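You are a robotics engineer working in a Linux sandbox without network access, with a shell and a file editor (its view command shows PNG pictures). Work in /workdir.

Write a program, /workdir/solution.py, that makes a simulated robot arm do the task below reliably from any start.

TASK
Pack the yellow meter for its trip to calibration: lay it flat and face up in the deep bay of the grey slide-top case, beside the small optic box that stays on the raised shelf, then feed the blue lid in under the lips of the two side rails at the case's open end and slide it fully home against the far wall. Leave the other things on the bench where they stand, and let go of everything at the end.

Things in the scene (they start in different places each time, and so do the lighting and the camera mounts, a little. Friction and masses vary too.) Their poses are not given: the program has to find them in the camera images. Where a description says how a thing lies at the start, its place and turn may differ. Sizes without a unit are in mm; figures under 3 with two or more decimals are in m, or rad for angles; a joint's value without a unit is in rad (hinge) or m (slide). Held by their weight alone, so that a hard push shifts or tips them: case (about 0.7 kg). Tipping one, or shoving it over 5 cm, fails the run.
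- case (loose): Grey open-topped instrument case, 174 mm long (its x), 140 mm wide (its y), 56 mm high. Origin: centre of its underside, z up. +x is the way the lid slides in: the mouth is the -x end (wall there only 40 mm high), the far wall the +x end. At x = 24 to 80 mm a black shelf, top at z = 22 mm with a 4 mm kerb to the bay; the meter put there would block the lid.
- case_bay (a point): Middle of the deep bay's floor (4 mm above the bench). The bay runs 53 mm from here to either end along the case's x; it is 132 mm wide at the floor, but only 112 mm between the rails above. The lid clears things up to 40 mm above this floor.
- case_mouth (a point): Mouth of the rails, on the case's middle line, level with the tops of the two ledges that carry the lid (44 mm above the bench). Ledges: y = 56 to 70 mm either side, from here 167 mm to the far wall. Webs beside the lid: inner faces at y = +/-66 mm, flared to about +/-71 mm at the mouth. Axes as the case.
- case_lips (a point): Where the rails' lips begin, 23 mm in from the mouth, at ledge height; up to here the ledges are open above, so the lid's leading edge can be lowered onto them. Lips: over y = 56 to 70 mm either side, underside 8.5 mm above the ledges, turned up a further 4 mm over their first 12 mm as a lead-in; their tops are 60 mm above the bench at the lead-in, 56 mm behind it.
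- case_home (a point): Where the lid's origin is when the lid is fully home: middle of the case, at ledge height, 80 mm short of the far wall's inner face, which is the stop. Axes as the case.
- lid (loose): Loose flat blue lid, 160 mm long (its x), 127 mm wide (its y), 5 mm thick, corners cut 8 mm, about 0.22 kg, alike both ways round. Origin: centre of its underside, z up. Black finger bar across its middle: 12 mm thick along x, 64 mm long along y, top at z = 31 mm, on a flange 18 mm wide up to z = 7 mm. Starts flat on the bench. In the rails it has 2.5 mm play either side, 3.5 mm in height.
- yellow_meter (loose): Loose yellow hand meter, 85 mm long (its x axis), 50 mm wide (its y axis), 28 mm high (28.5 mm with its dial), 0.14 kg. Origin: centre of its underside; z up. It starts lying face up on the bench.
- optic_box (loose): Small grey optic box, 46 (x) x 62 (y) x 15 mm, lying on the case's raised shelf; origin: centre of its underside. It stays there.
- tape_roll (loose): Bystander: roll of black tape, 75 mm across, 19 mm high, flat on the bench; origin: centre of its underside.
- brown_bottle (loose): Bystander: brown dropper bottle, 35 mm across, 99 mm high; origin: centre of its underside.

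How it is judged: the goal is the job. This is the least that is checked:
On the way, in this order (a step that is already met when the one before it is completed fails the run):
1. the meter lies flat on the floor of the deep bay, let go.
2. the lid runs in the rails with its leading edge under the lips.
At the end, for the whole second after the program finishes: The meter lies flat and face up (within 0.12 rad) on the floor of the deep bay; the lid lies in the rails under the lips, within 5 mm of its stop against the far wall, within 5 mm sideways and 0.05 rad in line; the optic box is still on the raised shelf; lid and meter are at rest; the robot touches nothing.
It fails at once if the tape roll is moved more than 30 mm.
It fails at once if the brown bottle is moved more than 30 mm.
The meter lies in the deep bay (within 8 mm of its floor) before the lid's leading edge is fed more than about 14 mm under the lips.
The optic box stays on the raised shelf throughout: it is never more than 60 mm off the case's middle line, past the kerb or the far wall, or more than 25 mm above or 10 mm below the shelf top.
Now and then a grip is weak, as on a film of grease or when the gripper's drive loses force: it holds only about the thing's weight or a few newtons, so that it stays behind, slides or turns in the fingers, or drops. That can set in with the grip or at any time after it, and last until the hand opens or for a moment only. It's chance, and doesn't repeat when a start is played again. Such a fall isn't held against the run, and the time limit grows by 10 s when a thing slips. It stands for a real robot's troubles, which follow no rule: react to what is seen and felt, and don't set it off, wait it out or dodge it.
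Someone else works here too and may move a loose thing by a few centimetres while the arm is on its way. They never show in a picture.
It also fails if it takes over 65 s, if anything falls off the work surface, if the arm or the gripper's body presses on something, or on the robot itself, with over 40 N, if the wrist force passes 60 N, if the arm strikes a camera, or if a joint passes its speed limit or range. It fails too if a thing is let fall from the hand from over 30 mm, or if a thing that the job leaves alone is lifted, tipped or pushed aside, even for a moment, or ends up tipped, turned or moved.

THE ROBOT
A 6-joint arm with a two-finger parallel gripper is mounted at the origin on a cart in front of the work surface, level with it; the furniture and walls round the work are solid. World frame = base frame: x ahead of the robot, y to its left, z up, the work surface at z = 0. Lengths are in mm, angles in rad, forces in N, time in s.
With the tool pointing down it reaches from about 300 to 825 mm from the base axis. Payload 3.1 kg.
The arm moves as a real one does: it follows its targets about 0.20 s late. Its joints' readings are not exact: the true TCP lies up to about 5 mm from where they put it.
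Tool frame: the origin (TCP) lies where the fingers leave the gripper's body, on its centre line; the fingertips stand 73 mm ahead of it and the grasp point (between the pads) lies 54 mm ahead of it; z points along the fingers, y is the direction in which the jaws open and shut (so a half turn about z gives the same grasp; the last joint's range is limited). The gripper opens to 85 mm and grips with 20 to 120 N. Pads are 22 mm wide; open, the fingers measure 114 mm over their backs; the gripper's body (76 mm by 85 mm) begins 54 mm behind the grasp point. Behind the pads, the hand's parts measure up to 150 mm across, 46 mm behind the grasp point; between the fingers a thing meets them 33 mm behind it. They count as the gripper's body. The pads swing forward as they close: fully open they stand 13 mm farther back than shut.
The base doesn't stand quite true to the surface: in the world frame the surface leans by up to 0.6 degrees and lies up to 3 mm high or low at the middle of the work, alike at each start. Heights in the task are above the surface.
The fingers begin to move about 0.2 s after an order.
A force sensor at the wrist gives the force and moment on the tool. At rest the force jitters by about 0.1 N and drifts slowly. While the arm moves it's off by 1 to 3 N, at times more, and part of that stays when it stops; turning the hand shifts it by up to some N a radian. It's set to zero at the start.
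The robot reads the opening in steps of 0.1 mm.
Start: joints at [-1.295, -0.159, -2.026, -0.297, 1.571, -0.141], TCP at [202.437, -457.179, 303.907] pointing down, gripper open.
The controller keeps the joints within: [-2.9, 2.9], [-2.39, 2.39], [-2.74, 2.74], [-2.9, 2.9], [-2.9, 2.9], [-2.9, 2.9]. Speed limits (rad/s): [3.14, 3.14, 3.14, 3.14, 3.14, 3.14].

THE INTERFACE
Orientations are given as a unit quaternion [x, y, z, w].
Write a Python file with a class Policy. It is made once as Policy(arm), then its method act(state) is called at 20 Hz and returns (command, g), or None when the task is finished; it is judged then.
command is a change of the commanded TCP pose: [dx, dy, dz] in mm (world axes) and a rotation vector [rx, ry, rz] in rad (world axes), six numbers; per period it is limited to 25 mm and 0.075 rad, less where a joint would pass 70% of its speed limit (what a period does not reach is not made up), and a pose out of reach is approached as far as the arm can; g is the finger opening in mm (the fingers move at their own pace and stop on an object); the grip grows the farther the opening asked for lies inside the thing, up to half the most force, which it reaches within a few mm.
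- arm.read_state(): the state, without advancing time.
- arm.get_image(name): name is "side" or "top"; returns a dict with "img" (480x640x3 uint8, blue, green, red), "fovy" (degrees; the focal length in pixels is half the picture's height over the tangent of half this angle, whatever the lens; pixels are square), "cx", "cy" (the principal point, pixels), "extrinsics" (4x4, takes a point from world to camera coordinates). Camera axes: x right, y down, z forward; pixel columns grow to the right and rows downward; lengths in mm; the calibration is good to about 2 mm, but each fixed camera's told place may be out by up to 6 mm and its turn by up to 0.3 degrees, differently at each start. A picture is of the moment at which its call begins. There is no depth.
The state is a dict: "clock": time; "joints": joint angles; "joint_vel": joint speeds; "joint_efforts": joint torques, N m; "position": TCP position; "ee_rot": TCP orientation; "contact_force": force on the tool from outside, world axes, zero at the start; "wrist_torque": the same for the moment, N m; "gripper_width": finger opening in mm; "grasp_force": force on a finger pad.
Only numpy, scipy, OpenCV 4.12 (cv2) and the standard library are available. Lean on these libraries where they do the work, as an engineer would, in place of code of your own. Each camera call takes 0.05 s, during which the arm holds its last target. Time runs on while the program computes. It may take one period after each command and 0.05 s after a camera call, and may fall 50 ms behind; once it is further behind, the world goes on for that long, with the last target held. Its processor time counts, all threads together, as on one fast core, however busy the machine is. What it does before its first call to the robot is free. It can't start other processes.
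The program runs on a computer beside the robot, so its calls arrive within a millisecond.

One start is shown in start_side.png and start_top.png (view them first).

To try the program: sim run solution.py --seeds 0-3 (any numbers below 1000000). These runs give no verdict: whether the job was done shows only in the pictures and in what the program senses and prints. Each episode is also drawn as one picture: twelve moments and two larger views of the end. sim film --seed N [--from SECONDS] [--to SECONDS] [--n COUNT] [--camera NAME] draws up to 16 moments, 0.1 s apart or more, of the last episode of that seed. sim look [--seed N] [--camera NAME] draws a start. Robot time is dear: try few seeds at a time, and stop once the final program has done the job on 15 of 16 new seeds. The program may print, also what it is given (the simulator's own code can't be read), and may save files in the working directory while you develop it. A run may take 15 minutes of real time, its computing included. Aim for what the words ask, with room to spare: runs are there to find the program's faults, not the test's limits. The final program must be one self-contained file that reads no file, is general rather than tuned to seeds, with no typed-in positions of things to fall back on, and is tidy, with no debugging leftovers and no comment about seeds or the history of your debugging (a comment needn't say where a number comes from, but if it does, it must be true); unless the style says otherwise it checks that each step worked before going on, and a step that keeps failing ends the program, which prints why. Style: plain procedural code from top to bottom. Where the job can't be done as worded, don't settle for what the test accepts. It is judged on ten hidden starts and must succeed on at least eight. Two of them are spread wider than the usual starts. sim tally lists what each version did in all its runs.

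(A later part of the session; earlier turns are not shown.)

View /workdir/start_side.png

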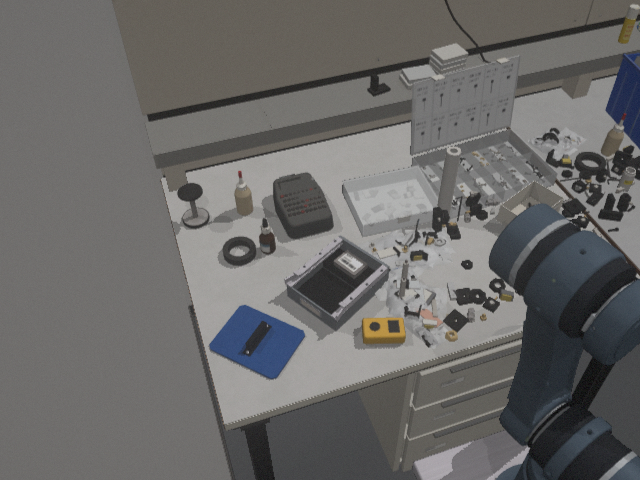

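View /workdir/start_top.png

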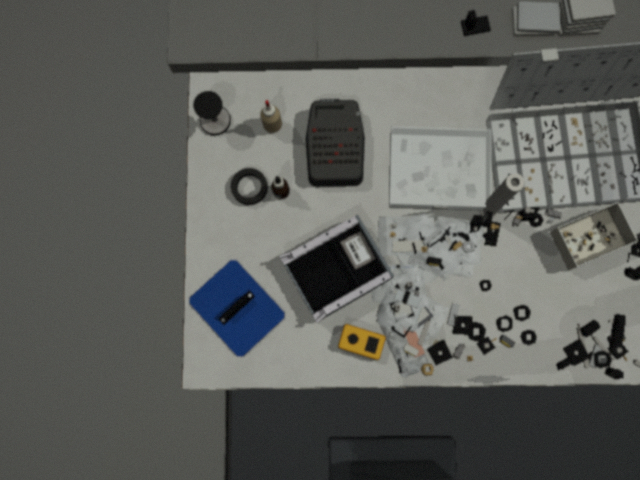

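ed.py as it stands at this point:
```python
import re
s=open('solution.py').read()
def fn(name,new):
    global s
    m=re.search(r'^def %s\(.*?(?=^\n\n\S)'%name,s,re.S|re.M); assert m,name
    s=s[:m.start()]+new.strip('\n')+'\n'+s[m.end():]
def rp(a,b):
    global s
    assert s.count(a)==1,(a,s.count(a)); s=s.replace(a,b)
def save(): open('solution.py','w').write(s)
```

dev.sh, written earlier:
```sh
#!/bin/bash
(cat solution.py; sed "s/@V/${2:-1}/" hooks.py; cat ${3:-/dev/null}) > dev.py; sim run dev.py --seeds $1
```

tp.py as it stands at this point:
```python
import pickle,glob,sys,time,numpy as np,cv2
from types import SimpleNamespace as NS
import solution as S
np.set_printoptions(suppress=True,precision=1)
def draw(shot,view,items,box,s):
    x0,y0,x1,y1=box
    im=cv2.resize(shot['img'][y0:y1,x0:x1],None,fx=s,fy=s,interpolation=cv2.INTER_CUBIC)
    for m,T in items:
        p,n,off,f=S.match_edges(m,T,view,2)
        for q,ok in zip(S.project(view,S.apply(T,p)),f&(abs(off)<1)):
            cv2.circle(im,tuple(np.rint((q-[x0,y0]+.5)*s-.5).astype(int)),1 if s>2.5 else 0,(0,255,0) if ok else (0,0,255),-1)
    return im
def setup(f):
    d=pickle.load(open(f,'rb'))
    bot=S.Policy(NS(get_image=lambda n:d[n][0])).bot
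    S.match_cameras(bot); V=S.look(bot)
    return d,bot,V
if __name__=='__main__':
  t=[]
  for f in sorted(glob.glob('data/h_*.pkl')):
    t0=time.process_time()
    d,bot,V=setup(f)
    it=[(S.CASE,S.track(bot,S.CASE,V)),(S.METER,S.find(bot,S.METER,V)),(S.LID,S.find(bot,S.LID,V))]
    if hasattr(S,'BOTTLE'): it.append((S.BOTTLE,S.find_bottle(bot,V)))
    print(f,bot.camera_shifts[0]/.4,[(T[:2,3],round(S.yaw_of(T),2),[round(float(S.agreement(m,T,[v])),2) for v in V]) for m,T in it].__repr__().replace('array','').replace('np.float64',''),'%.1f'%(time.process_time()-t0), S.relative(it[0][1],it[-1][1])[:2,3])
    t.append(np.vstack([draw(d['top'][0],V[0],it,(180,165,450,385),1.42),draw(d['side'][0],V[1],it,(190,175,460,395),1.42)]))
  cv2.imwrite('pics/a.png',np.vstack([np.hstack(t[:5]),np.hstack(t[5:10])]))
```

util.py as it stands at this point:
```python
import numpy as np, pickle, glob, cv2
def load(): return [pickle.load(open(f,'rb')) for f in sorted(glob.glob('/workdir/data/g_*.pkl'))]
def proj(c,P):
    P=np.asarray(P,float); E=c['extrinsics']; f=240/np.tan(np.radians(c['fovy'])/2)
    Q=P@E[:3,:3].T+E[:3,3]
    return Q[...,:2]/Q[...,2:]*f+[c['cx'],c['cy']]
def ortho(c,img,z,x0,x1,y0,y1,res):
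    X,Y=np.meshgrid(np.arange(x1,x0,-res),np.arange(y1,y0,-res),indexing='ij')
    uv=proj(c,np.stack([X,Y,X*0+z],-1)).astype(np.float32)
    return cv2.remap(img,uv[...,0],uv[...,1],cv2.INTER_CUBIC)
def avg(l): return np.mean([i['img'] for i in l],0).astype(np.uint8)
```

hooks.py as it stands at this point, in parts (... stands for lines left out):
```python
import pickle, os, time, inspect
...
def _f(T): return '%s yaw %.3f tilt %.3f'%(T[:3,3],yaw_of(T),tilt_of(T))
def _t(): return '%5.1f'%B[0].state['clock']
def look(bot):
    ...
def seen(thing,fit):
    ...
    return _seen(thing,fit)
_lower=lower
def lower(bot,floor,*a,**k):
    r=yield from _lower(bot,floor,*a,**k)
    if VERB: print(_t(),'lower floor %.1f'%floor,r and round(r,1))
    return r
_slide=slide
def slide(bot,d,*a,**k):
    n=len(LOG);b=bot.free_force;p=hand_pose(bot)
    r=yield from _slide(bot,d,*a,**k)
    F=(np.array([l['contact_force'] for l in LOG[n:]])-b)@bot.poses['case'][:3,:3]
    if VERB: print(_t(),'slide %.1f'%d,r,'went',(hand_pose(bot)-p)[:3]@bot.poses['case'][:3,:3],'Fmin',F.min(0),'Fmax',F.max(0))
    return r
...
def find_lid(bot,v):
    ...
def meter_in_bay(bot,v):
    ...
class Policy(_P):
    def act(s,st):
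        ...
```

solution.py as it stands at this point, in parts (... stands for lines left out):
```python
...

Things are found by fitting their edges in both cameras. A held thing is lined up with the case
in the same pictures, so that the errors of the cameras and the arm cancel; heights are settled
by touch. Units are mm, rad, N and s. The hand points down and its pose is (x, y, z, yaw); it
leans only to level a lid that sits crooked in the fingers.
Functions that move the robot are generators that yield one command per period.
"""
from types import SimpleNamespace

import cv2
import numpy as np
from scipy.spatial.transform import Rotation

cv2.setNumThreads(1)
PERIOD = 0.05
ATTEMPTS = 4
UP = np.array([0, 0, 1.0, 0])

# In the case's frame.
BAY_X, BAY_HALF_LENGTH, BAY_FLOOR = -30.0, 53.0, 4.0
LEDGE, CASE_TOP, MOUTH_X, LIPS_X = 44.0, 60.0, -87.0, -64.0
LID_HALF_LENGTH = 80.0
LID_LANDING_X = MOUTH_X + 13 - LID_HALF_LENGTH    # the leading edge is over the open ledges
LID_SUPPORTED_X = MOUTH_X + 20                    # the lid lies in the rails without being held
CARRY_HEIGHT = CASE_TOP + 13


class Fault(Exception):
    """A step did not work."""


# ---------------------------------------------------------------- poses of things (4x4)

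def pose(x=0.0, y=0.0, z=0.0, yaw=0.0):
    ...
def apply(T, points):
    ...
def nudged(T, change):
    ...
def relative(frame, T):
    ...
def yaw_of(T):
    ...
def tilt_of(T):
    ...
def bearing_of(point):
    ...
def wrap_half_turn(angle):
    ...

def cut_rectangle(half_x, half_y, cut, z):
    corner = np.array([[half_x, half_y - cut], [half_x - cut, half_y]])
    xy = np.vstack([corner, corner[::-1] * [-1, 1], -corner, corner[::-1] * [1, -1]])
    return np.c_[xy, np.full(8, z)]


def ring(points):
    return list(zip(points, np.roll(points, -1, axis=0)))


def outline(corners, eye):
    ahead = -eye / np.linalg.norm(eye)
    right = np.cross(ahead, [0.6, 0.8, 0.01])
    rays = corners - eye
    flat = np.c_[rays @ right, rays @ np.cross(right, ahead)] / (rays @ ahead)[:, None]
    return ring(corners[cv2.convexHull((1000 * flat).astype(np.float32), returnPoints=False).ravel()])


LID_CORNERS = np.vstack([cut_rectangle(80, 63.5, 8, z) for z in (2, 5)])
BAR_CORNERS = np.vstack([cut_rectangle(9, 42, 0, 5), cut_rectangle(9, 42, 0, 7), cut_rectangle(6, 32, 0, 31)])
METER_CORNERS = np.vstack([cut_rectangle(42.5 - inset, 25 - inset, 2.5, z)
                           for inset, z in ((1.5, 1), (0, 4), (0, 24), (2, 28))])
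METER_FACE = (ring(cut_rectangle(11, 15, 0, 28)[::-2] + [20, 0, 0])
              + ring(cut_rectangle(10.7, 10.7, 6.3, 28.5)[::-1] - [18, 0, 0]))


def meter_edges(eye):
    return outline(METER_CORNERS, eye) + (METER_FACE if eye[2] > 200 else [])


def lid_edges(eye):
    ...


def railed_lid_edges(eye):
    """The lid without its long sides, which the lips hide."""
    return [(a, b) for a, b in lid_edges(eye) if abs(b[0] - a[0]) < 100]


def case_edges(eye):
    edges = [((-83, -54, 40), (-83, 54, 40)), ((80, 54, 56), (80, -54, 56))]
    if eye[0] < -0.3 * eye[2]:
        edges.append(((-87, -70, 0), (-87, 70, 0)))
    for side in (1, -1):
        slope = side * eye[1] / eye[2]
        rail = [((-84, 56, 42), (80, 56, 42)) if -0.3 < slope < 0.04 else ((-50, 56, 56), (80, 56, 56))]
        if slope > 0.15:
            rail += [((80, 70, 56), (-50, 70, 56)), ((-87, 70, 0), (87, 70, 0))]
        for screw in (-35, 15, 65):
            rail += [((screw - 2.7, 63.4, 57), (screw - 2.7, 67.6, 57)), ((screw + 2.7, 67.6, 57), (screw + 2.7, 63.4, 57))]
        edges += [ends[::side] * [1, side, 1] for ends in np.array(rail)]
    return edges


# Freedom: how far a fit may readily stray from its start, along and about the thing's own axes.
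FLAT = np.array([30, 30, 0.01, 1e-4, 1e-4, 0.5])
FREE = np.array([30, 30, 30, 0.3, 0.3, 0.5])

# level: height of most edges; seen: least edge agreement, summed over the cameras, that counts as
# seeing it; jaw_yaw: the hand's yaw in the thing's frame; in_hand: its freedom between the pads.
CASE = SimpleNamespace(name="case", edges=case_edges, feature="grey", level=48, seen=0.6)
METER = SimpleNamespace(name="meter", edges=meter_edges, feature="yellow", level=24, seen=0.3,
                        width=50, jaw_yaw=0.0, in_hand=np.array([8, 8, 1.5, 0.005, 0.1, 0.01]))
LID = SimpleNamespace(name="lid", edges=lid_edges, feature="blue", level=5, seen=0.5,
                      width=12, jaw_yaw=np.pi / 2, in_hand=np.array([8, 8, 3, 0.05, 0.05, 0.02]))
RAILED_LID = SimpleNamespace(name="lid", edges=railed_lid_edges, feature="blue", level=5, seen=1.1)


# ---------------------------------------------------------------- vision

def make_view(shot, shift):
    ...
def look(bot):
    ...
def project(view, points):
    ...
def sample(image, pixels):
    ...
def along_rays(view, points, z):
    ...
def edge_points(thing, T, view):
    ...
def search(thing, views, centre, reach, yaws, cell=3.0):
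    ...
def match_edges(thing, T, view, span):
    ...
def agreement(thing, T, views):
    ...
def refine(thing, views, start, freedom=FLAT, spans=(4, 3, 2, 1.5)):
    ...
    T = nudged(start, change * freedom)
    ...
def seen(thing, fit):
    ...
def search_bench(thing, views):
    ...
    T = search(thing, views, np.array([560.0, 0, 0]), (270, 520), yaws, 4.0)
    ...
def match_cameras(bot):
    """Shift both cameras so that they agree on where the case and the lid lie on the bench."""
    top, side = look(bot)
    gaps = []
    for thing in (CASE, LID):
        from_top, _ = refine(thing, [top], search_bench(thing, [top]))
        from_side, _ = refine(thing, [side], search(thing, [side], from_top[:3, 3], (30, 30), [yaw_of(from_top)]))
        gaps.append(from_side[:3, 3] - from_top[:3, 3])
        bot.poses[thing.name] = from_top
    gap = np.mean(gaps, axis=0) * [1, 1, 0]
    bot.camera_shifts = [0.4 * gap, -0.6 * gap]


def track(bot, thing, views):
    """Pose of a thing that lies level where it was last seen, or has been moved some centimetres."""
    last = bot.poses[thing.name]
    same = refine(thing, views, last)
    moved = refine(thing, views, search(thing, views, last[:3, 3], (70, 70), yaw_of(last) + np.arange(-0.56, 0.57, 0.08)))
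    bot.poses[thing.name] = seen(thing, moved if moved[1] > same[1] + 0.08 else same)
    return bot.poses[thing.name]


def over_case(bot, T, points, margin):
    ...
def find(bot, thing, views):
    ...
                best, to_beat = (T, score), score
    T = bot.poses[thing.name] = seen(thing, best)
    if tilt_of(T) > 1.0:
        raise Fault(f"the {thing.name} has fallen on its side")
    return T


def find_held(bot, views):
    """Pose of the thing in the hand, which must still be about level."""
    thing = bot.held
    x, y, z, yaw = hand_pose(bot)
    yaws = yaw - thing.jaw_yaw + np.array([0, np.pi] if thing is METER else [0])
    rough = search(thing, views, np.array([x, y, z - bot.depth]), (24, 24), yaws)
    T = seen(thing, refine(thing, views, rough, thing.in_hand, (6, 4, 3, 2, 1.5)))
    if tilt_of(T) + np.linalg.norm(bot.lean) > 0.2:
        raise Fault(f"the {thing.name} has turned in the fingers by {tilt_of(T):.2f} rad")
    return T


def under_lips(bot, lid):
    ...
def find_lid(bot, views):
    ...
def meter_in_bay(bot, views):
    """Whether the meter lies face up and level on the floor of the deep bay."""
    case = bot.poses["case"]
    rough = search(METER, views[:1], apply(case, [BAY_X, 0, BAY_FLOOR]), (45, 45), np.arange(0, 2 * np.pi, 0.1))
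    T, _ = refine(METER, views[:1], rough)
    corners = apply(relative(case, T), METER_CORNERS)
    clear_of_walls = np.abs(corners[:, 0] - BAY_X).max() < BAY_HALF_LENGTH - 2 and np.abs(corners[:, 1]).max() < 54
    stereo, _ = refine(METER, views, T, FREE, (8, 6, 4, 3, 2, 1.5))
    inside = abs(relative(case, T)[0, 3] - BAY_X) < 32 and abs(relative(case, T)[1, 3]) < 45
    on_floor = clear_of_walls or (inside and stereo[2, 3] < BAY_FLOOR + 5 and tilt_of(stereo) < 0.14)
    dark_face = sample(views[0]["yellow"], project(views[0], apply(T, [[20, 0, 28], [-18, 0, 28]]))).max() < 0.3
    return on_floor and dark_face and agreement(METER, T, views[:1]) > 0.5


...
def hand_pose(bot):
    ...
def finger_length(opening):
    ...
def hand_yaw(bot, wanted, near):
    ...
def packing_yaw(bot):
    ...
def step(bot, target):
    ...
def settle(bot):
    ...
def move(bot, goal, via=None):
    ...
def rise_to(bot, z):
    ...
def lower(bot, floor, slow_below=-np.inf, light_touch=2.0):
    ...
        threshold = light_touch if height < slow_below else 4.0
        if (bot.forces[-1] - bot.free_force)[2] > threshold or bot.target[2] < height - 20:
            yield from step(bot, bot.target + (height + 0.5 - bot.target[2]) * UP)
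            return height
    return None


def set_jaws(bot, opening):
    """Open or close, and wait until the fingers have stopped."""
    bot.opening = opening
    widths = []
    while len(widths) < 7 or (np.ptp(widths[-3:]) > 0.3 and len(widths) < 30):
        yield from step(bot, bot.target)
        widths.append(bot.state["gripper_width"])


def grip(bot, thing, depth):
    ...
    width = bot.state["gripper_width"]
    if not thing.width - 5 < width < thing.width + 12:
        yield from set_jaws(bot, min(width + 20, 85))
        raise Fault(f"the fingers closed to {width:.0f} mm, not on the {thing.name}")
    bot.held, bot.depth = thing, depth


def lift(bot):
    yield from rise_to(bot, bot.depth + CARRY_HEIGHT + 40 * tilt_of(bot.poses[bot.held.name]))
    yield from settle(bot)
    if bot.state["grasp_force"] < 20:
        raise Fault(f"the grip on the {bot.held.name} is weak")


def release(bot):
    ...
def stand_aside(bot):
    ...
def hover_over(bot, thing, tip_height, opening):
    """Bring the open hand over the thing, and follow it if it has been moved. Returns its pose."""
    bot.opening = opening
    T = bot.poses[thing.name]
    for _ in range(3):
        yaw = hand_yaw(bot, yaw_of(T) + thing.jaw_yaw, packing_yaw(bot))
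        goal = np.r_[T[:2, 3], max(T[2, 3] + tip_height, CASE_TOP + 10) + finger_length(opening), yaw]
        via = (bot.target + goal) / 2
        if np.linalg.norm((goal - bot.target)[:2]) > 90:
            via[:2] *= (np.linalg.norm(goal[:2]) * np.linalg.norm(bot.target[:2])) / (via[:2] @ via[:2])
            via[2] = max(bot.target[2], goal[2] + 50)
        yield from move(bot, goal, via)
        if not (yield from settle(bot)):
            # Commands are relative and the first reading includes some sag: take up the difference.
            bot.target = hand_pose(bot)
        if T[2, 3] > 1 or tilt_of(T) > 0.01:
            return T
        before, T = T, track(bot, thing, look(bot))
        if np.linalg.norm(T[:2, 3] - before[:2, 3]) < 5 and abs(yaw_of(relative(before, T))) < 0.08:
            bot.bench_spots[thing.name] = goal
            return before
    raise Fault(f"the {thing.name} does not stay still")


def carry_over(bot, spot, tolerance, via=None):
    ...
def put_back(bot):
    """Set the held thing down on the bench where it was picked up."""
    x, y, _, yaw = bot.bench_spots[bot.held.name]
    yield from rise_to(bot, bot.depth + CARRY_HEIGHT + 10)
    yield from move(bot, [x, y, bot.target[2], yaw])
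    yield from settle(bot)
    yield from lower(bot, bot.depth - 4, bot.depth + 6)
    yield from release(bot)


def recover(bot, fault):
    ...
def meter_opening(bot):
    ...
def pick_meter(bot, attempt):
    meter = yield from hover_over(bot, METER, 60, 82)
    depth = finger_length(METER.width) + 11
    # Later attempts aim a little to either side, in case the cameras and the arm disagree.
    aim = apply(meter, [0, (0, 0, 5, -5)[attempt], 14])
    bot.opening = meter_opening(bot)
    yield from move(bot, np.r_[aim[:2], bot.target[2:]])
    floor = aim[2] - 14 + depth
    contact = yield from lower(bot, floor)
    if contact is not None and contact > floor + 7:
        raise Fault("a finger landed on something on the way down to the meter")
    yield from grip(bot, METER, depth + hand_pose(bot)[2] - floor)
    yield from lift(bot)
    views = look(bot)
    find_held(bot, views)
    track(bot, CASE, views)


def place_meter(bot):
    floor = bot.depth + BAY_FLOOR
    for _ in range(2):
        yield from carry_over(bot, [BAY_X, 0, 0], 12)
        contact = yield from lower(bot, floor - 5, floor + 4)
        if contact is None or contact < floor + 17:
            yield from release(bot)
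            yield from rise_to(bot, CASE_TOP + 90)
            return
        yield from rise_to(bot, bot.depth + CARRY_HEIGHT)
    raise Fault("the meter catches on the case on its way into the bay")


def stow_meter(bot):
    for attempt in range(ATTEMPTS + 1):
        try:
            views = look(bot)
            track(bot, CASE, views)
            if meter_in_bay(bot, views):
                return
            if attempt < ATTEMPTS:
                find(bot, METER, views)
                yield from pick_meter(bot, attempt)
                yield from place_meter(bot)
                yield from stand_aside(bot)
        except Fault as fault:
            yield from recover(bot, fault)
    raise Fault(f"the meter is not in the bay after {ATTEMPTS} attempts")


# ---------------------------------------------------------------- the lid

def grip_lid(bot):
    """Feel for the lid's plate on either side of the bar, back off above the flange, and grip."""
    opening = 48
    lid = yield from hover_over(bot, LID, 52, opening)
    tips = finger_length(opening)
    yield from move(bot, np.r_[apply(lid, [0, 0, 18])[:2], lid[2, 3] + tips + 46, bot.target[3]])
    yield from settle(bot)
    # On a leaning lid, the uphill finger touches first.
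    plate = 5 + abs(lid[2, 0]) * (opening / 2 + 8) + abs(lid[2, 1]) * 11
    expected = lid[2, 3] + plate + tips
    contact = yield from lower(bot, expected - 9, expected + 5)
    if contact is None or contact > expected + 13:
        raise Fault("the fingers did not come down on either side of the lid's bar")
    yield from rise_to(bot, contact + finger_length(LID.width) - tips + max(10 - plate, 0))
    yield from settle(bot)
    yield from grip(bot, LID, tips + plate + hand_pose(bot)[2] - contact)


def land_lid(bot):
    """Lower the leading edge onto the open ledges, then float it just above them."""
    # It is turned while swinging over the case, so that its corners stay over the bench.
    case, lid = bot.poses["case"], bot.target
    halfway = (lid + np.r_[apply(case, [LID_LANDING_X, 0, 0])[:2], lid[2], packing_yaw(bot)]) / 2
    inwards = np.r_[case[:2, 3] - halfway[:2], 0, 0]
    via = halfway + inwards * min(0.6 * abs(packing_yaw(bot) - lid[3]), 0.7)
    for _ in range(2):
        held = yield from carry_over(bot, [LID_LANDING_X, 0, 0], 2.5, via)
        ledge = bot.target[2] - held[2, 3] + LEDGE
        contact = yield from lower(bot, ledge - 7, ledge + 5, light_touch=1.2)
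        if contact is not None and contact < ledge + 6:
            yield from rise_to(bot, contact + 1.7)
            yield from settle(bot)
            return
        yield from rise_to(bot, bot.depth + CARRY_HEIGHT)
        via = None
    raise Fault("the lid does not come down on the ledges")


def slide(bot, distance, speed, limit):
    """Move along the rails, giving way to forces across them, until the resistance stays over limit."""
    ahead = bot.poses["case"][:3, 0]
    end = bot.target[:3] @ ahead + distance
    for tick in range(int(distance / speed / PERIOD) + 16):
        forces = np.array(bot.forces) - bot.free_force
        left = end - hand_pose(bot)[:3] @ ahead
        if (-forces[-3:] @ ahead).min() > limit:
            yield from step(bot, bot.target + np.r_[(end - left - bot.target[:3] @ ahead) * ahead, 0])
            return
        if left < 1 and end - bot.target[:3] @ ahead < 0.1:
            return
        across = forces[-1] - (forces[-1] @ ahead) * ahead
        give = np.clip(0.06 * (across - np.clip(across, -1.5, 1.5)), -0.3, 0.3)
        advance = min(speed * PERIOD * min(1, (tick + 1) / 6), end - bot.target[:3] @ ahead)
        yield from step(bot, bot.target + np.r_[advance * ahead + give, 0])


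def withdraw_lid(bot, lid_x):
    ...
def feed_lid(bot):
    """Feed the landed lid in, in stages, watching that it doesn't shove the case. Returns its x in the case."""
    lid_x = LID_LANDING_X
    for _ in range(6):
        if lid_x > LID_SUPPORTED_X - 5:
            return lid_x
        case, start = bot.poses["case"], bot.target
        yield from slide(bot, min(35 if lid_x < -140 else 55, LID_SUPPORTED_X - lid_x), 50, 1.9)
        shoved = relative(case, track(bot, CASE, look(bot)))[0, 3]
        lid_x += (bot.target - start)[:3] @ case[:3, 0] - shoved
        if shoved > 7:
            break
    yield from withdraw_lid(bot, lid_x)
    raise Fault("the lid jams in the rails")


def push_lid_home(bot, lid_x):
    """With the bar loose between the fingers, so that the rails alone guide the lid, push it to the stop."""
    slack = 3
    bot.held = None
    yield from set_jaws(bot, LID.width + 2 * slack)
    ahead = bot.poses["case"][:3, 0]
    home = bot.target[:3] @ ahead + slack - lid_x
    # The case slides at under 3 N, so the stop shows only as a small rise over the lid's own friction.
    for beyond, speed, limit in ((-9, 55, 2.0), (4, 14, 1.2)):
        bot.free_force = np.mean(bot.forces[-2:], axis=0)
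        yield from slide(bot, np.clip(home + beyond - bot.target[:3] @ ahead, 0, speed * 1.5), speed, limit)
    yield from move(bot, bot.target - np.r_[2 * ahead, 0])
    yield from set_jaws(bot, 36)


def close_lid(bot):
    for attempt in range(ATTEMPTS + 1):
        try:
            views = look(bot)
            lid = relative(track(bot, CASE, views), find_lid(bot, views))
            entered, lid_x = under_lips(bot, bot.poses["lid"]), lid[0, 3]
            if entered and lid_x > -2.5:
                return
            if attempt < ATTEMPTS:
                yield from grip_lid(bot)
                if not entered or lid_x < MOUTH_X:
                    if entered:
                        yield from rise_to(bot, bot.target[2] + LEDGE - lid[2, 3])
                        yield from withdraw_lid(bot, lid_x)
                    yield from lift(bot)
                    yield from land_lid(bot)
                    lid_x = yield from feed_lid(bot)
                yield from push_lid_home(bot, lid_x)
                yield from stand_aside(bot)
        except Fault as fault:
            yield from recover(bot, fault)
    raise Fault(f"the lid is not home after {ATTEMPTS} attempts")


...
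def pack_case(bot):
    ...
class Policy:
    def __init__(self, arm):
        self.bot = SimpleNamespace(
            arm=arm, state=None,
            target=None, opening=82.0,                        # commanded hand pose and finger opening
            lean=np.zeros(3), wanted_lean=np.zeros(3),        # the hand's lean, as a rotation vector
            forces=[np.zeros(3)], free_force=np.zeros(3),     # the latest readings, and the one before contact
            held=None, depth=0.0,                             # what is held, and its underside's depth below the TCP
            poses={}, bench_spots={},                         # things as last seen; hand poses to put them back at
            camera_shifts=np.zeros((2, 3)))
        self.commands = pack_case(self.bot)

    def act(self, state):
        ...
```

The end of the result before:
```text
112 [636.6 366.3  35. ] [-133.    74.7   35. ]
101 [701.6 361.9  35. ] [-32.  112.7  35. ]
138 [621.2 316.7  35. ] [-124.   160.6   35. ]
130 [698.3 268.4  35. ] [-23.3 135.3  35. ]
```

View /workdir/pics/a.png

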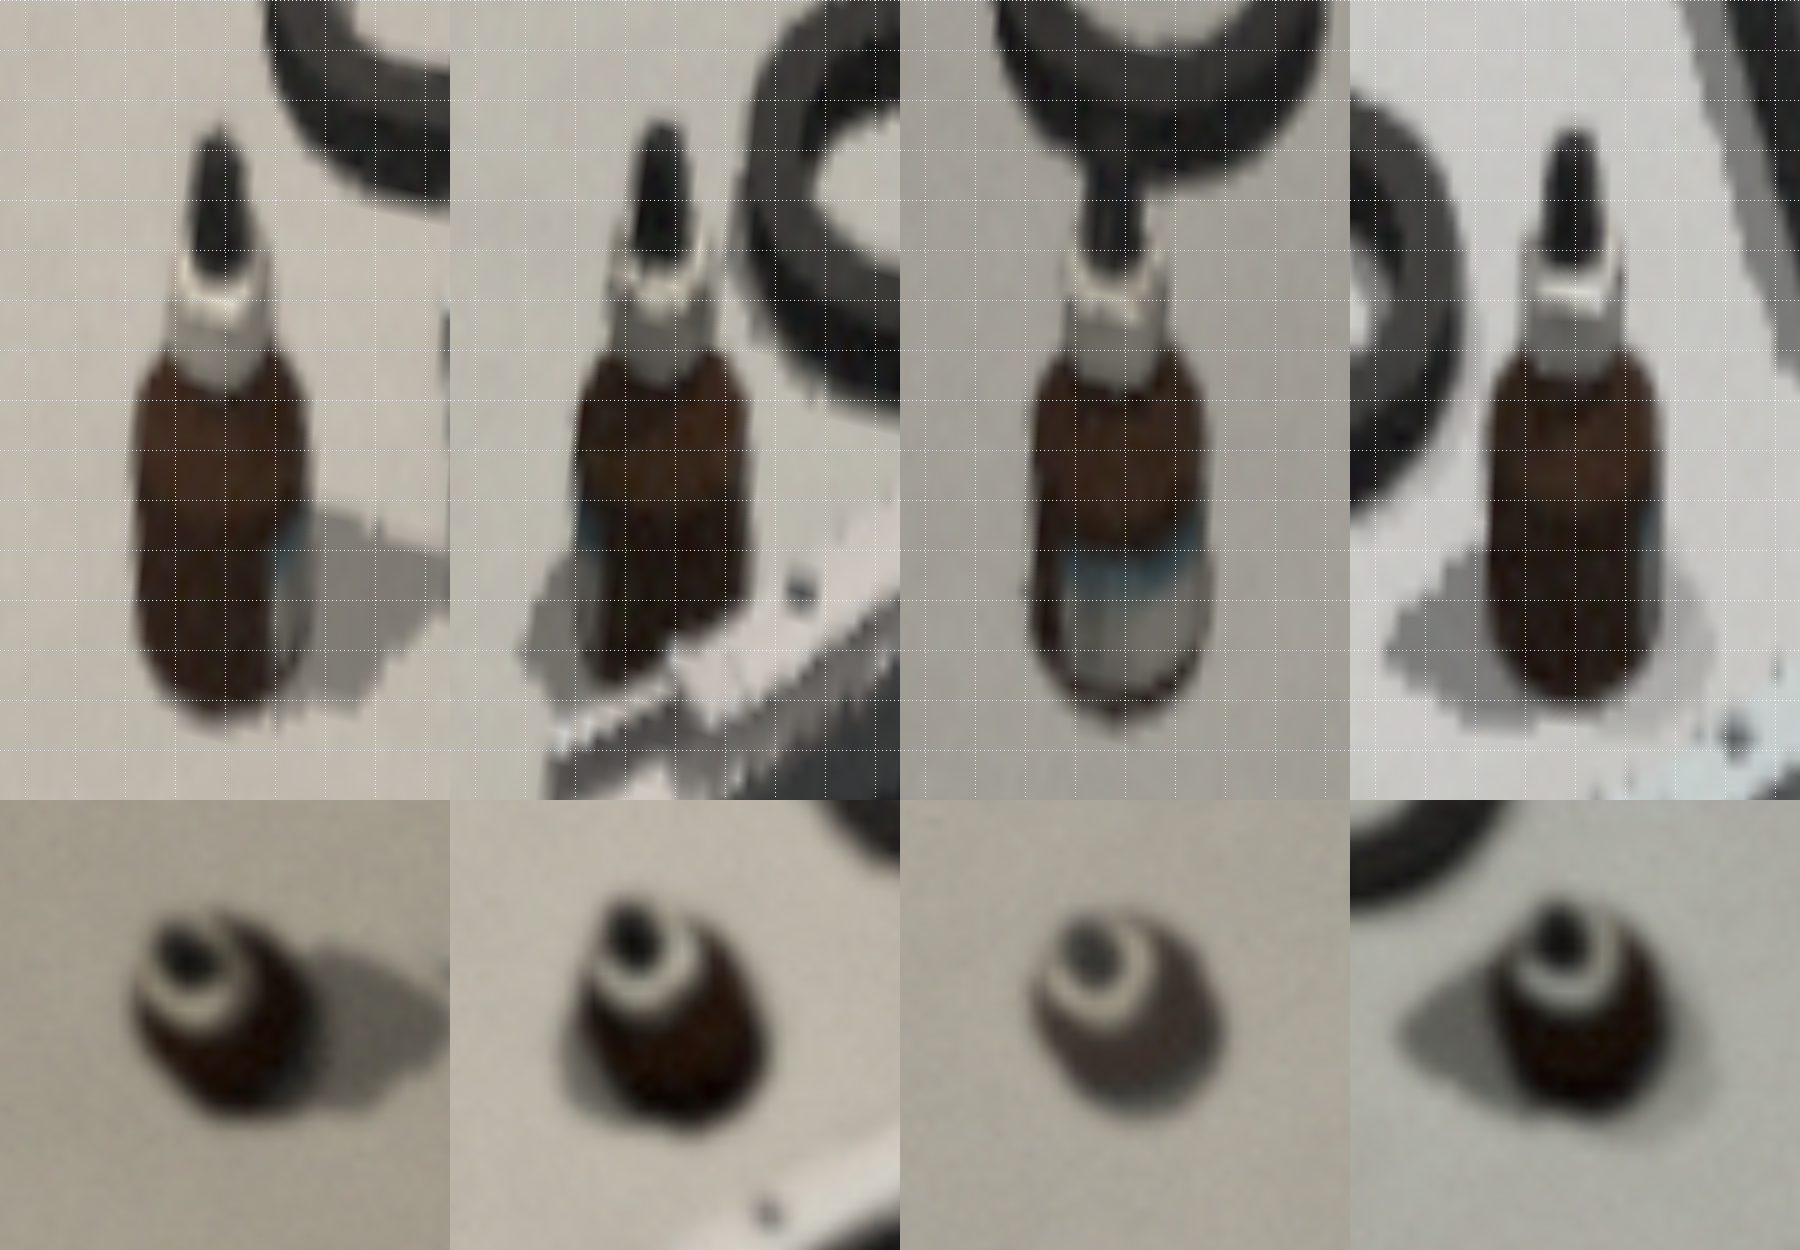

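```bash
cd /workdir; cat > e4.py <<'E'
from ed import *
rp('''def ring(points):''','''def circle(radius, z, count):
    angles = 2 * np.pi * np.arange(count) / count
    return np.c_[radius * np.cos(angles), radius * np.sin(angles), np.full(count, z)]


def ring(points):''')
rp('''METER_FACE = (ring(cut_rectangle(11, 15, 0, 28)[::-2] + [20, 0, 0])
              + ring(cut_rectangle(10.7, 10.7, 6.3, 28.5)[::-1] - [18, 0, 0]))
''','''METER_FACE = ring(cut_rectangle(11, 15, 0, 28)[::-2] + [20, 0, 0]) + ring(circle(11.4, 28.5, 8)[::-1] - [18, 0, 0])
BOTTLE_BODY = np.vstack([circle(17.5, 1, 12), circle(17.5, 44, 12), circle(14, 53, 12)])
BOTTLE_BULB = np.vstack([circle(6, 79, 8), circle(5.5, 96, 8)])
''')
rp('''def case_edges(eye):''','''def bottle_edges(eye):
    return [(b, a) for part in (BOTTLE_BODY, BOTTLE_BULB) for a, b in outline(part, eye)]


def case_edges(eye):''')
rp('''level=48, seen=0.6)
''','''level=48, seen=0.4)
BOTTLE = SimpleNamespace(name="bottle", edges=bottle_edges, feature="grey", level=35, seen=1.1)
''')
rp("# seeing it; jaw_yaw: the hand's yaw in the thing's frame; in_hand: its freedom between the pads.",
   "# seeing it; radius: what it sweeps with the hand; jaw_yaw: the hand's yaw in the thing's frame;\n# in_hand: its freedom between the pads.")
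rp("width=50, jaw_yaw","width=50, radius=70, jaw_yaw")
rp("width=12, jaw_yaw","width=12, radius=98, jaw_yaw")
rp("CARRY_HEIGHT = CASE_TOP + 13\n","CARRY_HEIGHT = CASE_TOP + 13\nBOTTLE_RADIUS, BOTTLE_TOP = 17.5, 99.0\n")
rp("LID_HALF_LENGTH = 80.0","LID_HALF_LENGTH, LID_HALF_WIDTH, RAIL_Y = 80.0, 63.5, 56.0")
rp('''def find_held(bot''','''def find_bottle(bot, views):
    """Note where the bottle stands, if it shows anywhere near the case's mouth."""
    rough = search(BOTTLE, views, apply(bot.poses["case"], [MOUTH_X, 0, 0]), (300, 300), [0])
    T, score = refine(BOTTLE, views, rough, FLAT * [1, 1, 1, 1, 1, 1e-3])
    bot.bottle = T[:3, 3] if score > BOTTLE.seen else None


def find_held(bot''')
rp("            camera_shifts=np.zeros((2, 3)))","            bottle=None, camera_shifts=np.zeros((2, 3)))")
rp("    same = refine(thing, views, last)\n","    same = refine(thing, views, last, FLAT * [0.1, 0.1, 1, 1, 1, 0.05])\n")
rp("agreement(METER, T, views[:1]) > 0.5","agreement(METER, T, views[:1]) > METER.seen")
save()
E
python3 e4.py; cat > tb2.py <<'E'
from tp import *
for f in sorted(glob.glob('data/h_*.pkl'))+sorted(glob.glob('data/g_*.pkl')):
    d,bot,V=setup(f); C=S.track(bot,S.CASE,V)
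    t=time.process_time()
    r=S.search(S.BOTTLE,V,S.apply(C,[-87,0,0]),(300,300),[0]);T,sc=S.refine(S.BOTTLE,V,r,S.FLAT*[1,1,1,1,1,1e-3]);t=time.process_time()-t
    # best false match: paint the bottle out
    W=[dict(v) for v in V]
    for v in W:
        g=v['grey'].copy();cv2.fillConvexPoly(g,cv2.convexHull(S.project(v,S.apply(T,np.vstack([S.circle(24,0,12),S.circle(24,60,12),S.circle(10,105,8)]))).astype(np.int32)),1.0);v['grey']=g
    r=S.search(S.BOTTLE,W,S.apply(C,[-87,0,0]),(300,300),[0]);T2,s2=S.refine(S.BOTTLE,W,r,S.FLAT*[1,1,1,1,1,1e-3])
    F=C@S.pose(yaw=np.pi);F,sf=S.refine(S.CASE,V,S.search(S.CASE,V,F[:3,3],(15,15),[S.yaw_of(F)]))
    shelf = np.dstack([*np.meshgrid(np.arange(32, 74, 4), np.arange(-48, 49, 4)), np.full((25, 11), 37)])
    br=[S.sample(V[0]['grey'],S.project(V[0],S.apply(w,shelf))).mean() for w in(C,C@S.pose(yaw=np.pi))]
    print(f[5:16],T[:2,3],S.relative(C,T)[:2,3],'%.2f false %.2f'%(sc,s2),T2[:2,3],'t %.2f'%t,'| case %.2f flip %.2f bright %.2f %.2f'%(S.agreement(S.CASE,C,V),sf,*br))
E
OMP_NUM_THREADS=1 python3 tb2.py
```

```text
h_101.pkl [705.8 364.3] [-32.1 117.6] 1.72 false 0.79 [870.1 280.6] t 0.04 | case 2.00 flip 1.55 bright 0.59 0.15
h_110.pkl [736.9 277. ] [-54.  287.1] 1.83 false 0.58 [392.4 -49.4] t 0.03 | case 1.63 flip 1.28 bright 0.76 0.08
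h_111.pkl [ 655.7 -147.3] [265.9   6.6] 0.67 false 0.63 [394.  -49.9] t 0.03 | case 1.23 flip 0.85 bright 0.38 0.10
h_112.pkl [639.9 366.8] [-132.6   78. ] 1.78 false 0.91 [377.  180.8] t 0.04 | case 1.95 flip 1.47 bright 0.59 0.10
h_114.pkl [391.  -47.1] [  69.3 -240.8] 0.63 false 1.68 [696.1 186.8] t 0.03 | case 1.99 flip 1.54 bright 0.57 0.18
h_117.pkl [383.3 -35.5] [  43.5 -200.6] 0.65 false 0.67 [ 654.5 -138. ] t 0.03 | case 1.51 flip 1.04 bright 0.66 0.09
h_128.pkl [763.9 265.9] [ -4.7 301.9] 1.80 false 0.67 [ 660.2 -140.2] t 0.03 | case 1.83 flip 1.22 bright 0.68 0.13
h_130.pkl [703.3 267.9] [-20.7 139.7] 1.88 false 0.57 [512.1   7.1] t 0.03 | case 2.00 flip 1.57 bright 0.54 0.14
h_132.pkl [ 659.3 -141.4] [244.8 -13.8] 0.63 false 0.40 [ 615.9 -153.9] t 0.03 | case 1.57 flip 1.05 bright 0.63 0.23
h_138.pkl [625.5 317.5] [-121.9  164.4] 1.77 false 0.65 [395.8 -47.7] t 0.03 | case 1.90 flip 1.19 bright 0.66 0.27
g_179921430 [755.1 234.6] [110.4 149.6] 1.51 false 0.79 [372.6 164.3] t 0.03 | case 1.91 flip 1.57 bright 0.60 0.12
g_179921430 [755.1 242.4] [ -5.8 172. ] 1.76 false 0.52 [874.7 285.6] t 0.03 | case 1.66 flip 1.19 bright 0.59 0.12
g_179921430 [754.6 264.7] [  5.7 183.3] 1.87 false 0.57 [394.1 -50.3] t 0.03 | case 1.99 flip 1.37 bright 0.63 0.26
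g_179921430 [740.6 231.1] [ 36.7 126. ] 1.31 false 0.60 [488.8 103.4] t 0.03 | case 1.79 flip 1.34 bright 0.57 0.14
g_179921430 [730.1 276.5] [-66. 161.] 1.81 false 0.69 [857.8 280.1] t 0.03 | case 1.90 flip 1.45 bright 0.56 0.15
g_179921430 [784.6 262.6] [ -4.9 206.5] 1.90 false 0.75 [860.7 282.4] t 0.03 | case 1.84 flip 1.40 bright 0.60 0.27
g_179921430 [754.1 231.8] [ 33.1 162.9] 1.60 false 0.77 [867.8 278.9] t 0.03 | case 1.89 flip 1.56 bright 0.59 0.19
g_179921431 [746.9 232. ] [ 62.4 141.6] 1.61 false 0.73 [869.  284.2] t 0.03 | case 1.95 flip 1.52 bright 0.58 0.18
```

```bash
cd /workdir; cat > e5.py <<'E'
from ed import *
fn('find_bottle','''
def find_bottle(bot, views):
    """Note where the bottle stands near the case's mouth. It is tall, so its look changes from tile to tile."""
    mouth = apply(bot.poses["case"], [MOUTH_X, 0, 0])
    tiles = [mouth + [dx, dy, 0] for dx in (-220, 0, 220) for dy in (-220, 0, 220)]
    fits = [refine(BOTTLE, views, search(BOTTLE, views, tile, (115, 115), [0]), FLAT * [1, 1, 1, 1, 1, 1e-3]) for tile in tiles]
    T, score = max(fits, key=lambda fit: fit[1])
    bot.bottle = T[:3, 3] if score > BOTTLE.seen else None
    return bot.bottle
''')
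rp('''def lift(bot):
    yield from rise_to(bot, bot.depth + CARRY_HEIGHT + 40 * tilt_of(bot.poses[bot.held.name]))
''','''def carry_height(bot, destination):
    """The hand's height for taking the held thing to destination: over the case, and over the bottle if that is near."""
    path = np.linspace(bot.target[:2], destination[:2], 9)
    clear = bot.bottle is not None and np.linalg.norm(path - bot.bottle[:2], axis=1).min() > bot.held.radius + BOTTLE_RADIUS + 25
    return bot.depth + (CASE_TOP if clear else BOTTLE_TOP) + 13 + 40 * tilt_of(bot.poses[bot.held.name])


def lift(bot, spot):
    """Raise the held thing for its way to spot, a point of the case's frame."""
    yield from rise_to(bot, carry_height(bot, apply(bot.poses["case"], spot)))
''')
rp("CARRY_HEIGHT = CASE_TOP + 13\n","BAY, LANDING = (BAY_X, 0, 0), (LID_LANDING_X, 0, 0)\n\n")
rp("rise_to(bot, bot.depth + CARRY_HEIGHT + 10)","rise_to(bot, carry_height(bot, [x, y]) + 10)")
rp("    yield from lift(bot)\n    views","    yield from lift(bot, BAY)\n    views")
rp("                    yield from lift(bot)\n","                    yield from lift(bot, LANDING)\n")
rp("carry_over(bot, [BAY_X, 0, 0], 12)","carry_over(bot, BAY, 12)")
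rp('''        yield from rise_to(bot, bot.depth + CARRY_HEIGHT)
    raise Fault("the meter catches''','''        yield from lift(bot, BAY)
    raise Fault("the meter catches''')
rp('''        yield from rise_to(bot, bot.depth + CARRY_HEIGHT)
        via = None''','''        yield from lift(bot, LANDING)
        via = None''')
rp("apply(case, [LID_LANDING_X, 0, 0])[:2]","apply(case, LANDING)[:2]")
rp("carry_over(bot, [LID_LANDING_X, 0, 0], 2.5, via)","carry_over(bot, LANDING, 2.5, via)")
rp('''        before, T = T, track(bot, thing, look(bot))
''','''        before = T
        with suppress(Fault):    # the hand may hide what little of it shows in the clutter
            T = track(bot, thing, look(bot))
''')
rp("from types import","from contextlib import suppress\nfrom types import")
rp('''                find(bot, METER, views)
''','''                find(bot, METER, views)
                find_bottle(bot, views)
''')
rp('''def slide(bot, distance, speed, limit):
    """Move along the rails, giving way to forces across them, until the resistance stays over limit."""
    ahead = bot.poses["case"][:3, 0]
''','''def slide(bot, ahead, distance, speed, limit):
    """Move in the direction ahead, giving way to forces across it, until the resistance stays over limit."""
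''')
rp("slide(bot, min(35","slide(bot, case[:3, 0], min(35")
rp("slide(bot, np.clip(home","slide(bot, ahead, np.clip(home")
import ed,re
m=re.search(r'def slide\(.*?(?=def withdraw_lid)',ed.s,re.S); body=m.group(0); ed.s=ed.s.replace(body,'')
rp("def set_jaws(bot",body+"def set_jaws(bot")
rp('''def grip_lid(bot):''','''def make_room(bot, views):
    """If the bottle stands where the lid must be fed, swing the case's mouth away from it. Returns whether it did."""
    case = bot.poses["case"]
    if find_bottle(bot, views) is None:
        return False
    x, y, _ = apply(np.linalg.inv(case), bot.bottle)
    overlap = LID_HALF_WIDTH + BOTTLE_RADIUS + 4 - abs(y)
    if overlap < 0 or not LID_LANDING_X - LID_HALF_LENGTH - BOTTLE_RADIUS - 5 < x < MOUTH_X:
        return False
    # Shut fingers push a lip sideways from inside, above the meter; the case turns about its far end.
    push_x, pivot_x, half_finger = -42, 80, 11
    push = (overlap + 5) * (pivot_x - push_x) / (pivot_x - x)
    if np.linalg.norm(case[:2, 3] - bot.case_start) + 0.7 * push > 36:
        raise Fault("the bottle stands in the lid's way and the case may not be shifted far enough")
    away = -np.sign(y) * case[:3, 1]
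    start = apply(case, [push_x, 0, 0]) + (RAIL_Y - half_finger - 16) * away
    bot.opening = 0
    goal = np.r_[start[:2], CASE_TOP + 15 + finger_length(0), packing_yaw(bot)]
    yield from move(bot, goal, np.r_[goal[:2], bot.target[2], goal[3]])
    yield from settle(bot)
    if (yield from lower(bot, LEDGE + finger_length(0))) is not None:
        raise Fault("the fingers landed on the case")
    yield from slide(bot, away, 28, 15, 1.2)
    yield from move(bot, bot.target + np.r_[push * away, 0])
    yield from settle(bot)
    yield from move(bot, bot.target - np.r_[8 * away, 0])
    yield from stand_aside(bot)
    return True


def grip_lid(bot):''')
rp('''            if attempt < ATTEMPTS:
                yield from grip_lid(bot)
''','''            if attempt < ATTEMPTS and (entered or not (yield from make_room(bot, views))):
                yield from grip_lid(bot)
''')
rp("bottle=None, camera_shifts","bottle=None, case_start=None, camera_shifts")
rp("    bot.camera_shifts = [0.4 * gap, -0.6 * gap]\n","    bot.camera_shifts = [0.4 * gap, -0.6 * gap]\n    bot.case_start = (bot.poses[\"case\"][:3, 3] + 0.4 * gap)[:2]\n")
save()
E
python3 e5.py; sed -i 's/def slide(bot,d,/def slide(bot,ah,d,/; s/_slide(bot,d,/_slide(bot,ah,d,/' hooks.py
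python3 - <<'E'
h=open('/workdir/hooks.py').read()
h=h.replace("_P=Policy",'''_fb=find_bottle
def find_bottle(bot,v):
    r=_fb(bot,v)
    print(_t(),'bottle',r if r is None else (r,apply(np.linalg.inv(bot.poses['case']),r)))
    return r
_P=Policy''')
open('/workdir/hooks.py','w').write(h)
E
./dev.sh 112,130,111
```

```text
seed 112: ran (50.42 s, 2.37 s of it while the program computed)
  peaks (forces smoothed over 0.04 s; joint_speed as a share of its limit): {'wrist_N': 6.56, 'joint_speed': 0.52}
  printed:
      0.0 #1 track case [594.3 219.8   0. ] yaw -1.340 tilt 0.000 1.95 hand [ 202.3 -456.2  299.4   -1.2]
      0.0 #1 find meter [407.6 184.7  -0. ] yaw 2.689 tilt 0.000 1.93 hand [ 202.3 -456.2  299.4   -1.2]
      0.0 bottle (array([640., 367.,   0.]), array([-132.8,   78.2,    0. ]))
      5.8 #2 track meter [407.7 184.5  -0. ] yaw 2.685 tilt 0.000 1.07 hand [407.7 183.7 135.5  -0.5]
      7.9 lower floor 80.2 None
      9.8 #3 find_held meter [408.9 187.   72.7] yaw 2.694 tilt 0.031 0.85 hand [407.1 184.5 153.   -0.5]
      9.8 #3 track case [594.6 219.9   0. ] yaw -1.338 tilt 0.000 1.60 hand [407.1 184.5 153.   -0.5]
     11.5 #4 track case [594.2 219.8   0. ] yaw -1.340 tilt 0.000 1.30 hand [587.3 249.  154.1   0.2]
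     11.5 #4 find_held meter [589.9 249.1  73.2] yaw -2.908 tilt 0.000 0.75 hand [587.3 249.  154.1   0.2]
     14.9 lower floor 79.8 83.4
     17.2 #5 track case [594.3 219.7   0. ] yaw -1.339 tilt 0.000 1.93 hand [442.1  11.2 231.9   0.2]
     17.2 meter in case [-31.1  -1.1   4. ] yaw -1.561 tilt 0.000 1.81
     17.2 #6 track case [594.3 219.7   0. ] yaw -1.340 tilt 0.000 1.94 hand [442.1  11.2 231.9   0.2]
     17.2 #6 find lid [464.  344.2  -0. ] yaw 0.712 tilt 0.000 1.95 hand [442.1  11.2 231.9   0.2]
     17.2 lid in case [-151.   -98.3   -0. ] yaw 2.051 tilt 0.000 False
     17.2 bottle (array([639.9, 366.9,   0. ]), array([-132.8,   78.1,    0. ]))
     21.7 lower floor 117.0 None
     23.6 slide 28.0 None went [  0.6 -22.9  -0.8] Fmin [-0.3 -0.2 -1.2] Fmax [0.3 1.6 0.3]
     26.4 #7 track case [588.  218.9   0. ] yaw -1.292 tilt 0.000 1.86 hand [442.1  13.6 232.3   0.2]
     26.4 #7 find lid [464.  344.2  -0. ] yaw 0.711 tilt 0.000 1.96 hand [442.1  13.6 232.3   0.2]
     26.4 lid in case [-154.6  -84.8   -0. ] yaw 2.004 tilt 0.000 False
     26.4 bottle (array([639.9, 366.9,   0. ]), array([-128.1,   90.7,    0. ]))
     29.1 #8 track lid [463.9 344.4  -0. ] yaw 0.710 tilt 0.000 1.38 hand [463.  344.8 139.3  -0.9]
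     31.8 lower floor 65.5 72.8
     36.5 #9 track case [587.9 219.1   0. ] yaw -1.288 tilt 0.000 1.42 hand [546.  366.2 194.4   0.3]
     36.5 #9 find_held lid [549.6 368.5 113.3] yaw -1.292 tilt 0.010 1.16 hand [546.  366.2 194.4   0.3]
     37.2 #10 track case [587.9 219.1   0. ] yaw -1.288 tilt 0.000 1.36 hand [541.6 364.9 193.    0.3]
     37.2 #10 find_held lid [544.9 366.9 112.5] yaw -1.287 tilt 0.008 1.18 hand [541.6 364.9 193.    0.3]
     40.1 lower floor 118.5 124.9
     42.1 slide 35.0 None went [34.1  0.9  1. ] Fmin [-0.9 -0.5 -0.6] Fmax [0.2 0.4 0.2]
     42.1 #11 track case [588. 219.   0.] yaw -1.288 tilt 0.000 1.09 hand [551.5 332.4 126.6   0.3]
     43.6 slide 52.1 None went [53.9  0.   0.1] Fmin [-1.  -0.4 -0.6] Fmax [1.3 0.6 0.5]
     43.6 #12 track case [587.9 219.    0. ] yaw -1.287 tilt 0.000 0.97 hand [566.5 280.7 126.6   0.3]
     45.6 slide 61.0 None went [59.  -0.4 -0.6] Fmin [-2.8 -0.6 -0. ] Fmax [0.2 0.4 1.1]
     46.6 slide 13.0 None went [ 9.7 -0.1 -0. ] Fmin [-3.2 -0.3 -0.2] Fmax [-0.1  0.4  0.4]
     48.9 #13 track case [588.3 216.9   0. ] yaw -1.289 tilt 0.000 1.55 hand [442.5  11.5 232.8   0.3]
     48.9 lid in case [-0.   2.2 45.1] yaw -0.002 tilt 0.021 True
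    48.9 s: the meter is packed and the lid is home
    log r16250_2522
seed 130: ran (39.73 s, 1.72 s of it while the program computed)
  peaks (forces smoothed over 0.04 s; joint_speed as a share of its limit): {'wrist_N': 5.47, 'joint_speed': 0.27}; upsets: ['yellow_meter was moved 34 mm at 2.7 s']
  printed:
      0.0 #1 track case [584.8 191.2  -0. ] yaw -1.143 tilt 0.000 2.00 hand [ 202.3 -456.2  299.4   -1.2]
      0.0 #1 find meter [486.2  18.    0. ] yaw 2.930 tilt 0.000 0.69 hand [ 202.3 -456.2  299.4   -1.2]
      0.0 bottle (array([703.4, 267.9,  -0. ]), array([-20.6, 139.8,  -0. ]))
      4.5 #2 track meter [515.   35.2   0. ] yaw 2.934 tilt 0.000 0.71 hand [486.4  17.  135.6  -0.2]
      5.4 #3 track meter [516.   35.2   0. ] yaw 2.943 tilt 0.000 0.63 hand [514.7  34.9 131.3  -0.2]
      7.4 lower floor 80.2 None
      9.2 #4 find_held meter [517.5  35.8  71.3] yaw 2.937 tilt 0.003 0.86 hand [514.5  35.  152.9  -0.2]
      9.2 #4 track case [584.8 191.1  -0. ] yaw -1.143 tilt 0.000 1.98 hand [514.5  35.  152.9  -0.2]
     10.9 #5 track case [584.7 191.2  -0. ] yaw -1.141 tilt 0.000 1.38 hand [571.7 219.  153.8   0.4]
     10.9 #5 find_held meter [574.2 220.   72.9] yaw -2.711 tilt 0.002 0.67 hand [571.7 219.  153.8   0.4]
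     14.3 lower floor 79.7 83.4
     16.8 #6 track case [584.8 191.1  -0. ] yaw -1.143 tilt 0.000 2.00 hand [ 425.8 -114.5  231.6    0.4]
     16.8 meter in case [-30.6  -0.6   4. ] yaw -1.549 tilt 0.000 1.83
     16.8 #7 track case [584.8 191.1  -0. ] yaw -1.143 tilt 0.000 2.00 hand [ 425.8 -114.5  231.6    0.4]
     16.8 #7 find lid [450.5 356.   -0. ] yaw 1.884 tilt 0.000 1.95 hand [ 425.8 -114.5  231.6    0.4]
     16.8 lid in case [-205.7  -53.8    0. ] yaw 3.027 tilt 0.000 False
     16.8 bottle (array([703.5, 267.9,  -0. ]), array([-20.6, 139.9,  -0. ]))
     20.1 #8 track lid [450.6 356.1  -0. ] yaw 1.885 tilt 0.000 1.32 hand [449.9 355.8 139.4   0.3]
     22.8 lower floor 65.5 72.7
     26.9 #9 track case [584.9 191.5  -0. ] yaw -1.142 tilt 0.000 1.00 hand [521.4 330.4 154.7   0.4]
     26.9 #9 find_held lid [521.1 331.3  72. ] yaw -1.143 tilt 0.016 1.19 hand [521.4 330.4 154.7   0.4]
     28.9 lower floor 119.7 124.9
     31.0 slide 35.0 None went [35.3  0.6  0.9] Fmin [-0.8 -0.4 -0.3] Fmax [0.1 0.8 0.6]
     31.0 #10 track case [584.9 191.5  -0. ] yaw -1.142 tilt 0.000 1.01 hand [535.9 298.5 126.4   0.4]
     32.5 slide 52.0 None went [51.2 -0.1  0.1] Fmin [-0.9 -0.3 -0.4] Fmax [0.8 0.4 0.5]
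     32.5 #11 track case [584.8 191.6  -0. ] yaw -1.140 tilt 0.000 0.93 hand [557.1 252.  126.5   0.4]
     34.4 slide 60.9 None went [60.  -0.3 -0.4] Fmin [-3.  -0.8 -0.3] Fmax [0.  0.6 0.7]
     35.7 slide 13.0 None went [12.2  0.1 -0.3] Fmin [-3.9 -0.7 -0.4] Fmax [0.1 0.3 1. ]
     38.2 #12 track case [585.8 188.8  -0. ] yaw -1.143 tilt 0.000 1.73 hand [ 426.3 -114.2  232.1    0.4]
     38.2 lid in case [-0.5 -0.6 44.3] yaw 0.002 tilt 0.011 True
    38.2 s: the meter is packed and the lid is home
    log r16238_2525
seed 111: ran (40.61 s, 2.86 s of it while the program computed)
  peaks (forces smoothed over 0.04 s; joint_speed as a share of its limit): {'wrist_N': 8.95, 'joint_speed': 0.33}
  printed:
      0.0 #1 track case [511.1  75.9   0. ] yaw -1.021 tilt 0.000 1.24 hand [ 202.3 -456.2  299.4   -1.2]
      0.0 #1 find meter [395.3 217.4   0. ] yaw 0.108 tilt 0.000 1.87 hand [ 202.3 -456.2  299.4   -1.2]
      0.0 bottle (array([787.9, 237.9,   0. ]), array([  6.6, 320.7,   0. ]))
      6.6 #2 track meter [395.4 217.2   0. ] yaw 0.106 tilt 0.000 0.94 hand [395.5 216.4 135.5   0.1]
      8.7 lower floor 80.2 None
     10.5 #3 find_held meter [395.8 211.6  71.9] yaw 0.108 tilt 0.001 0.65 hand [394.7 217.4 152.9   0.1]
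     10.5 #3 track case [511.   76.4   0. ] yaw -1.021 tilt 0.000 0.96 hand [394.7 217.4 152.9   0.1]
     12.2 #4 track case [511.3  76.    0. ] yaw -1.019 tilt 0.000 1.09 hand [495.3 101.2 154.4   0.5]
     12.2 #4 find_held meter [498.3  91.9  73.9] yaw 0.548 tilt 0.007 0.67 hand [495.3 101.2 154.4   0.5]
     15.4 lower floor 79.8 84.8
     17.5 #5 track case [511.3  75.9   0. ] yaw -1.021 tilt 0.000 1.23 hand [434.1 -76.4 230.8   0.6]
     17.5 meter in case [-31.7  -0.2   4. ] yaw 1.564 tilt 0.000 1.82
     17.5 #6 track case [511.2  75.9   0. ] yaw -1.021 tilt 0.000 1.22 hand [434.1 -76.4 230.8   0.6]
     17.5 #6 find lid [507.  352.3  -0. ] yaw 1.761 tilt 0.000 1.98 hand [434.1 -76.4 230.8   0.6]
     17.5 lid in case [-237.8  140.9   -0. ] yaw 2.782 tilt 0.000 False
     17.5 bottle (array([788. , 237.9,   0. ]), array([  6.5, 320.6,   0. ]))
     20.6 #7 track lid [506.8 352.4  -0. ] yaw 1.763 tilt 0.000 1.35 hand [506.1 352.4 139.3   0.2]
     23.4 lower floor 65.5 72.5
     27.9 #8 track case [514.2  71.2   0. ] yaw -1.022 tilt 0.000 0.70 hand [431.1 206.4 154.8   0.5]
     27.9 #8 find_held lid [432.9 199.   72.1] yaw -1.020 tilt 0.022 1.34 hand [431.1 206.4 154.8   0.5]
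     28.7 #9 track case [514.3  71.1   0. ] yaw -1.022 tilt 0.000 0.76 hand [431.2 209.8 154.8   0.5]
     28.7 #9 find_held lid [433.  202.5  72.7] yaw -1.020 tilt 0.023 1.35 hand [431.2 209.8 154.8   0.5]
     30.6 lower floor 119.1 125.6
     32.5 slide 35.0 None went [34.5  0.5  1. ] Fmin [-0.4 -0.5 -0.8] Fmax [0.4 0.3 0.3]
     32.5 #10 track case [514.4  71.1   0. ] yaw -1.024 tilt 0.000 0.70 hand [449.9 180.7 127.4   0.5]
     34.1 slide 52.0 None went [52.   0.1 -0.2] Fmin [-0.6 -0.3 -0.4] Fmax [0.2 0.3 0.5]
     34.1 #11 track case [514.2  71.7   0. ] yaw -1.026 tilt 0.000 0.72 hand [477.  136.3 127.3   0.5]
     36.2 slide 60.5 None went [59.8 -0.5 -0.6] Fmin [-1.  -0.4 -0.2] Fmax [0.3 0.5 1.1]
     36.9 slide 13.0 None went [5.6 0.2 0. ] Fmin [-2.7 -1.2 -0. ] Fmax [0.4 0.  2.1]
     39.1 #12 track case [513.  74.   0.] yaw -1.021 tilt 0.000 1.38 hand [433.3 -83.8 231.6   0.5]
     39.1 lid in case [-1.5 -2.9 47. ] yaw -0.002 tilt 0.018 True
    39.1 s: the meter is packed and the lid is home
    log r16234_2527
seed 111 drawn, picture: /workdir/pics/film_28_111.png
seed 112 drawn, picture: /workdir/pics/film_28_112.png
seed 130 drawn, picture: /workdir/pics/film_28_130.png
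3 run
```

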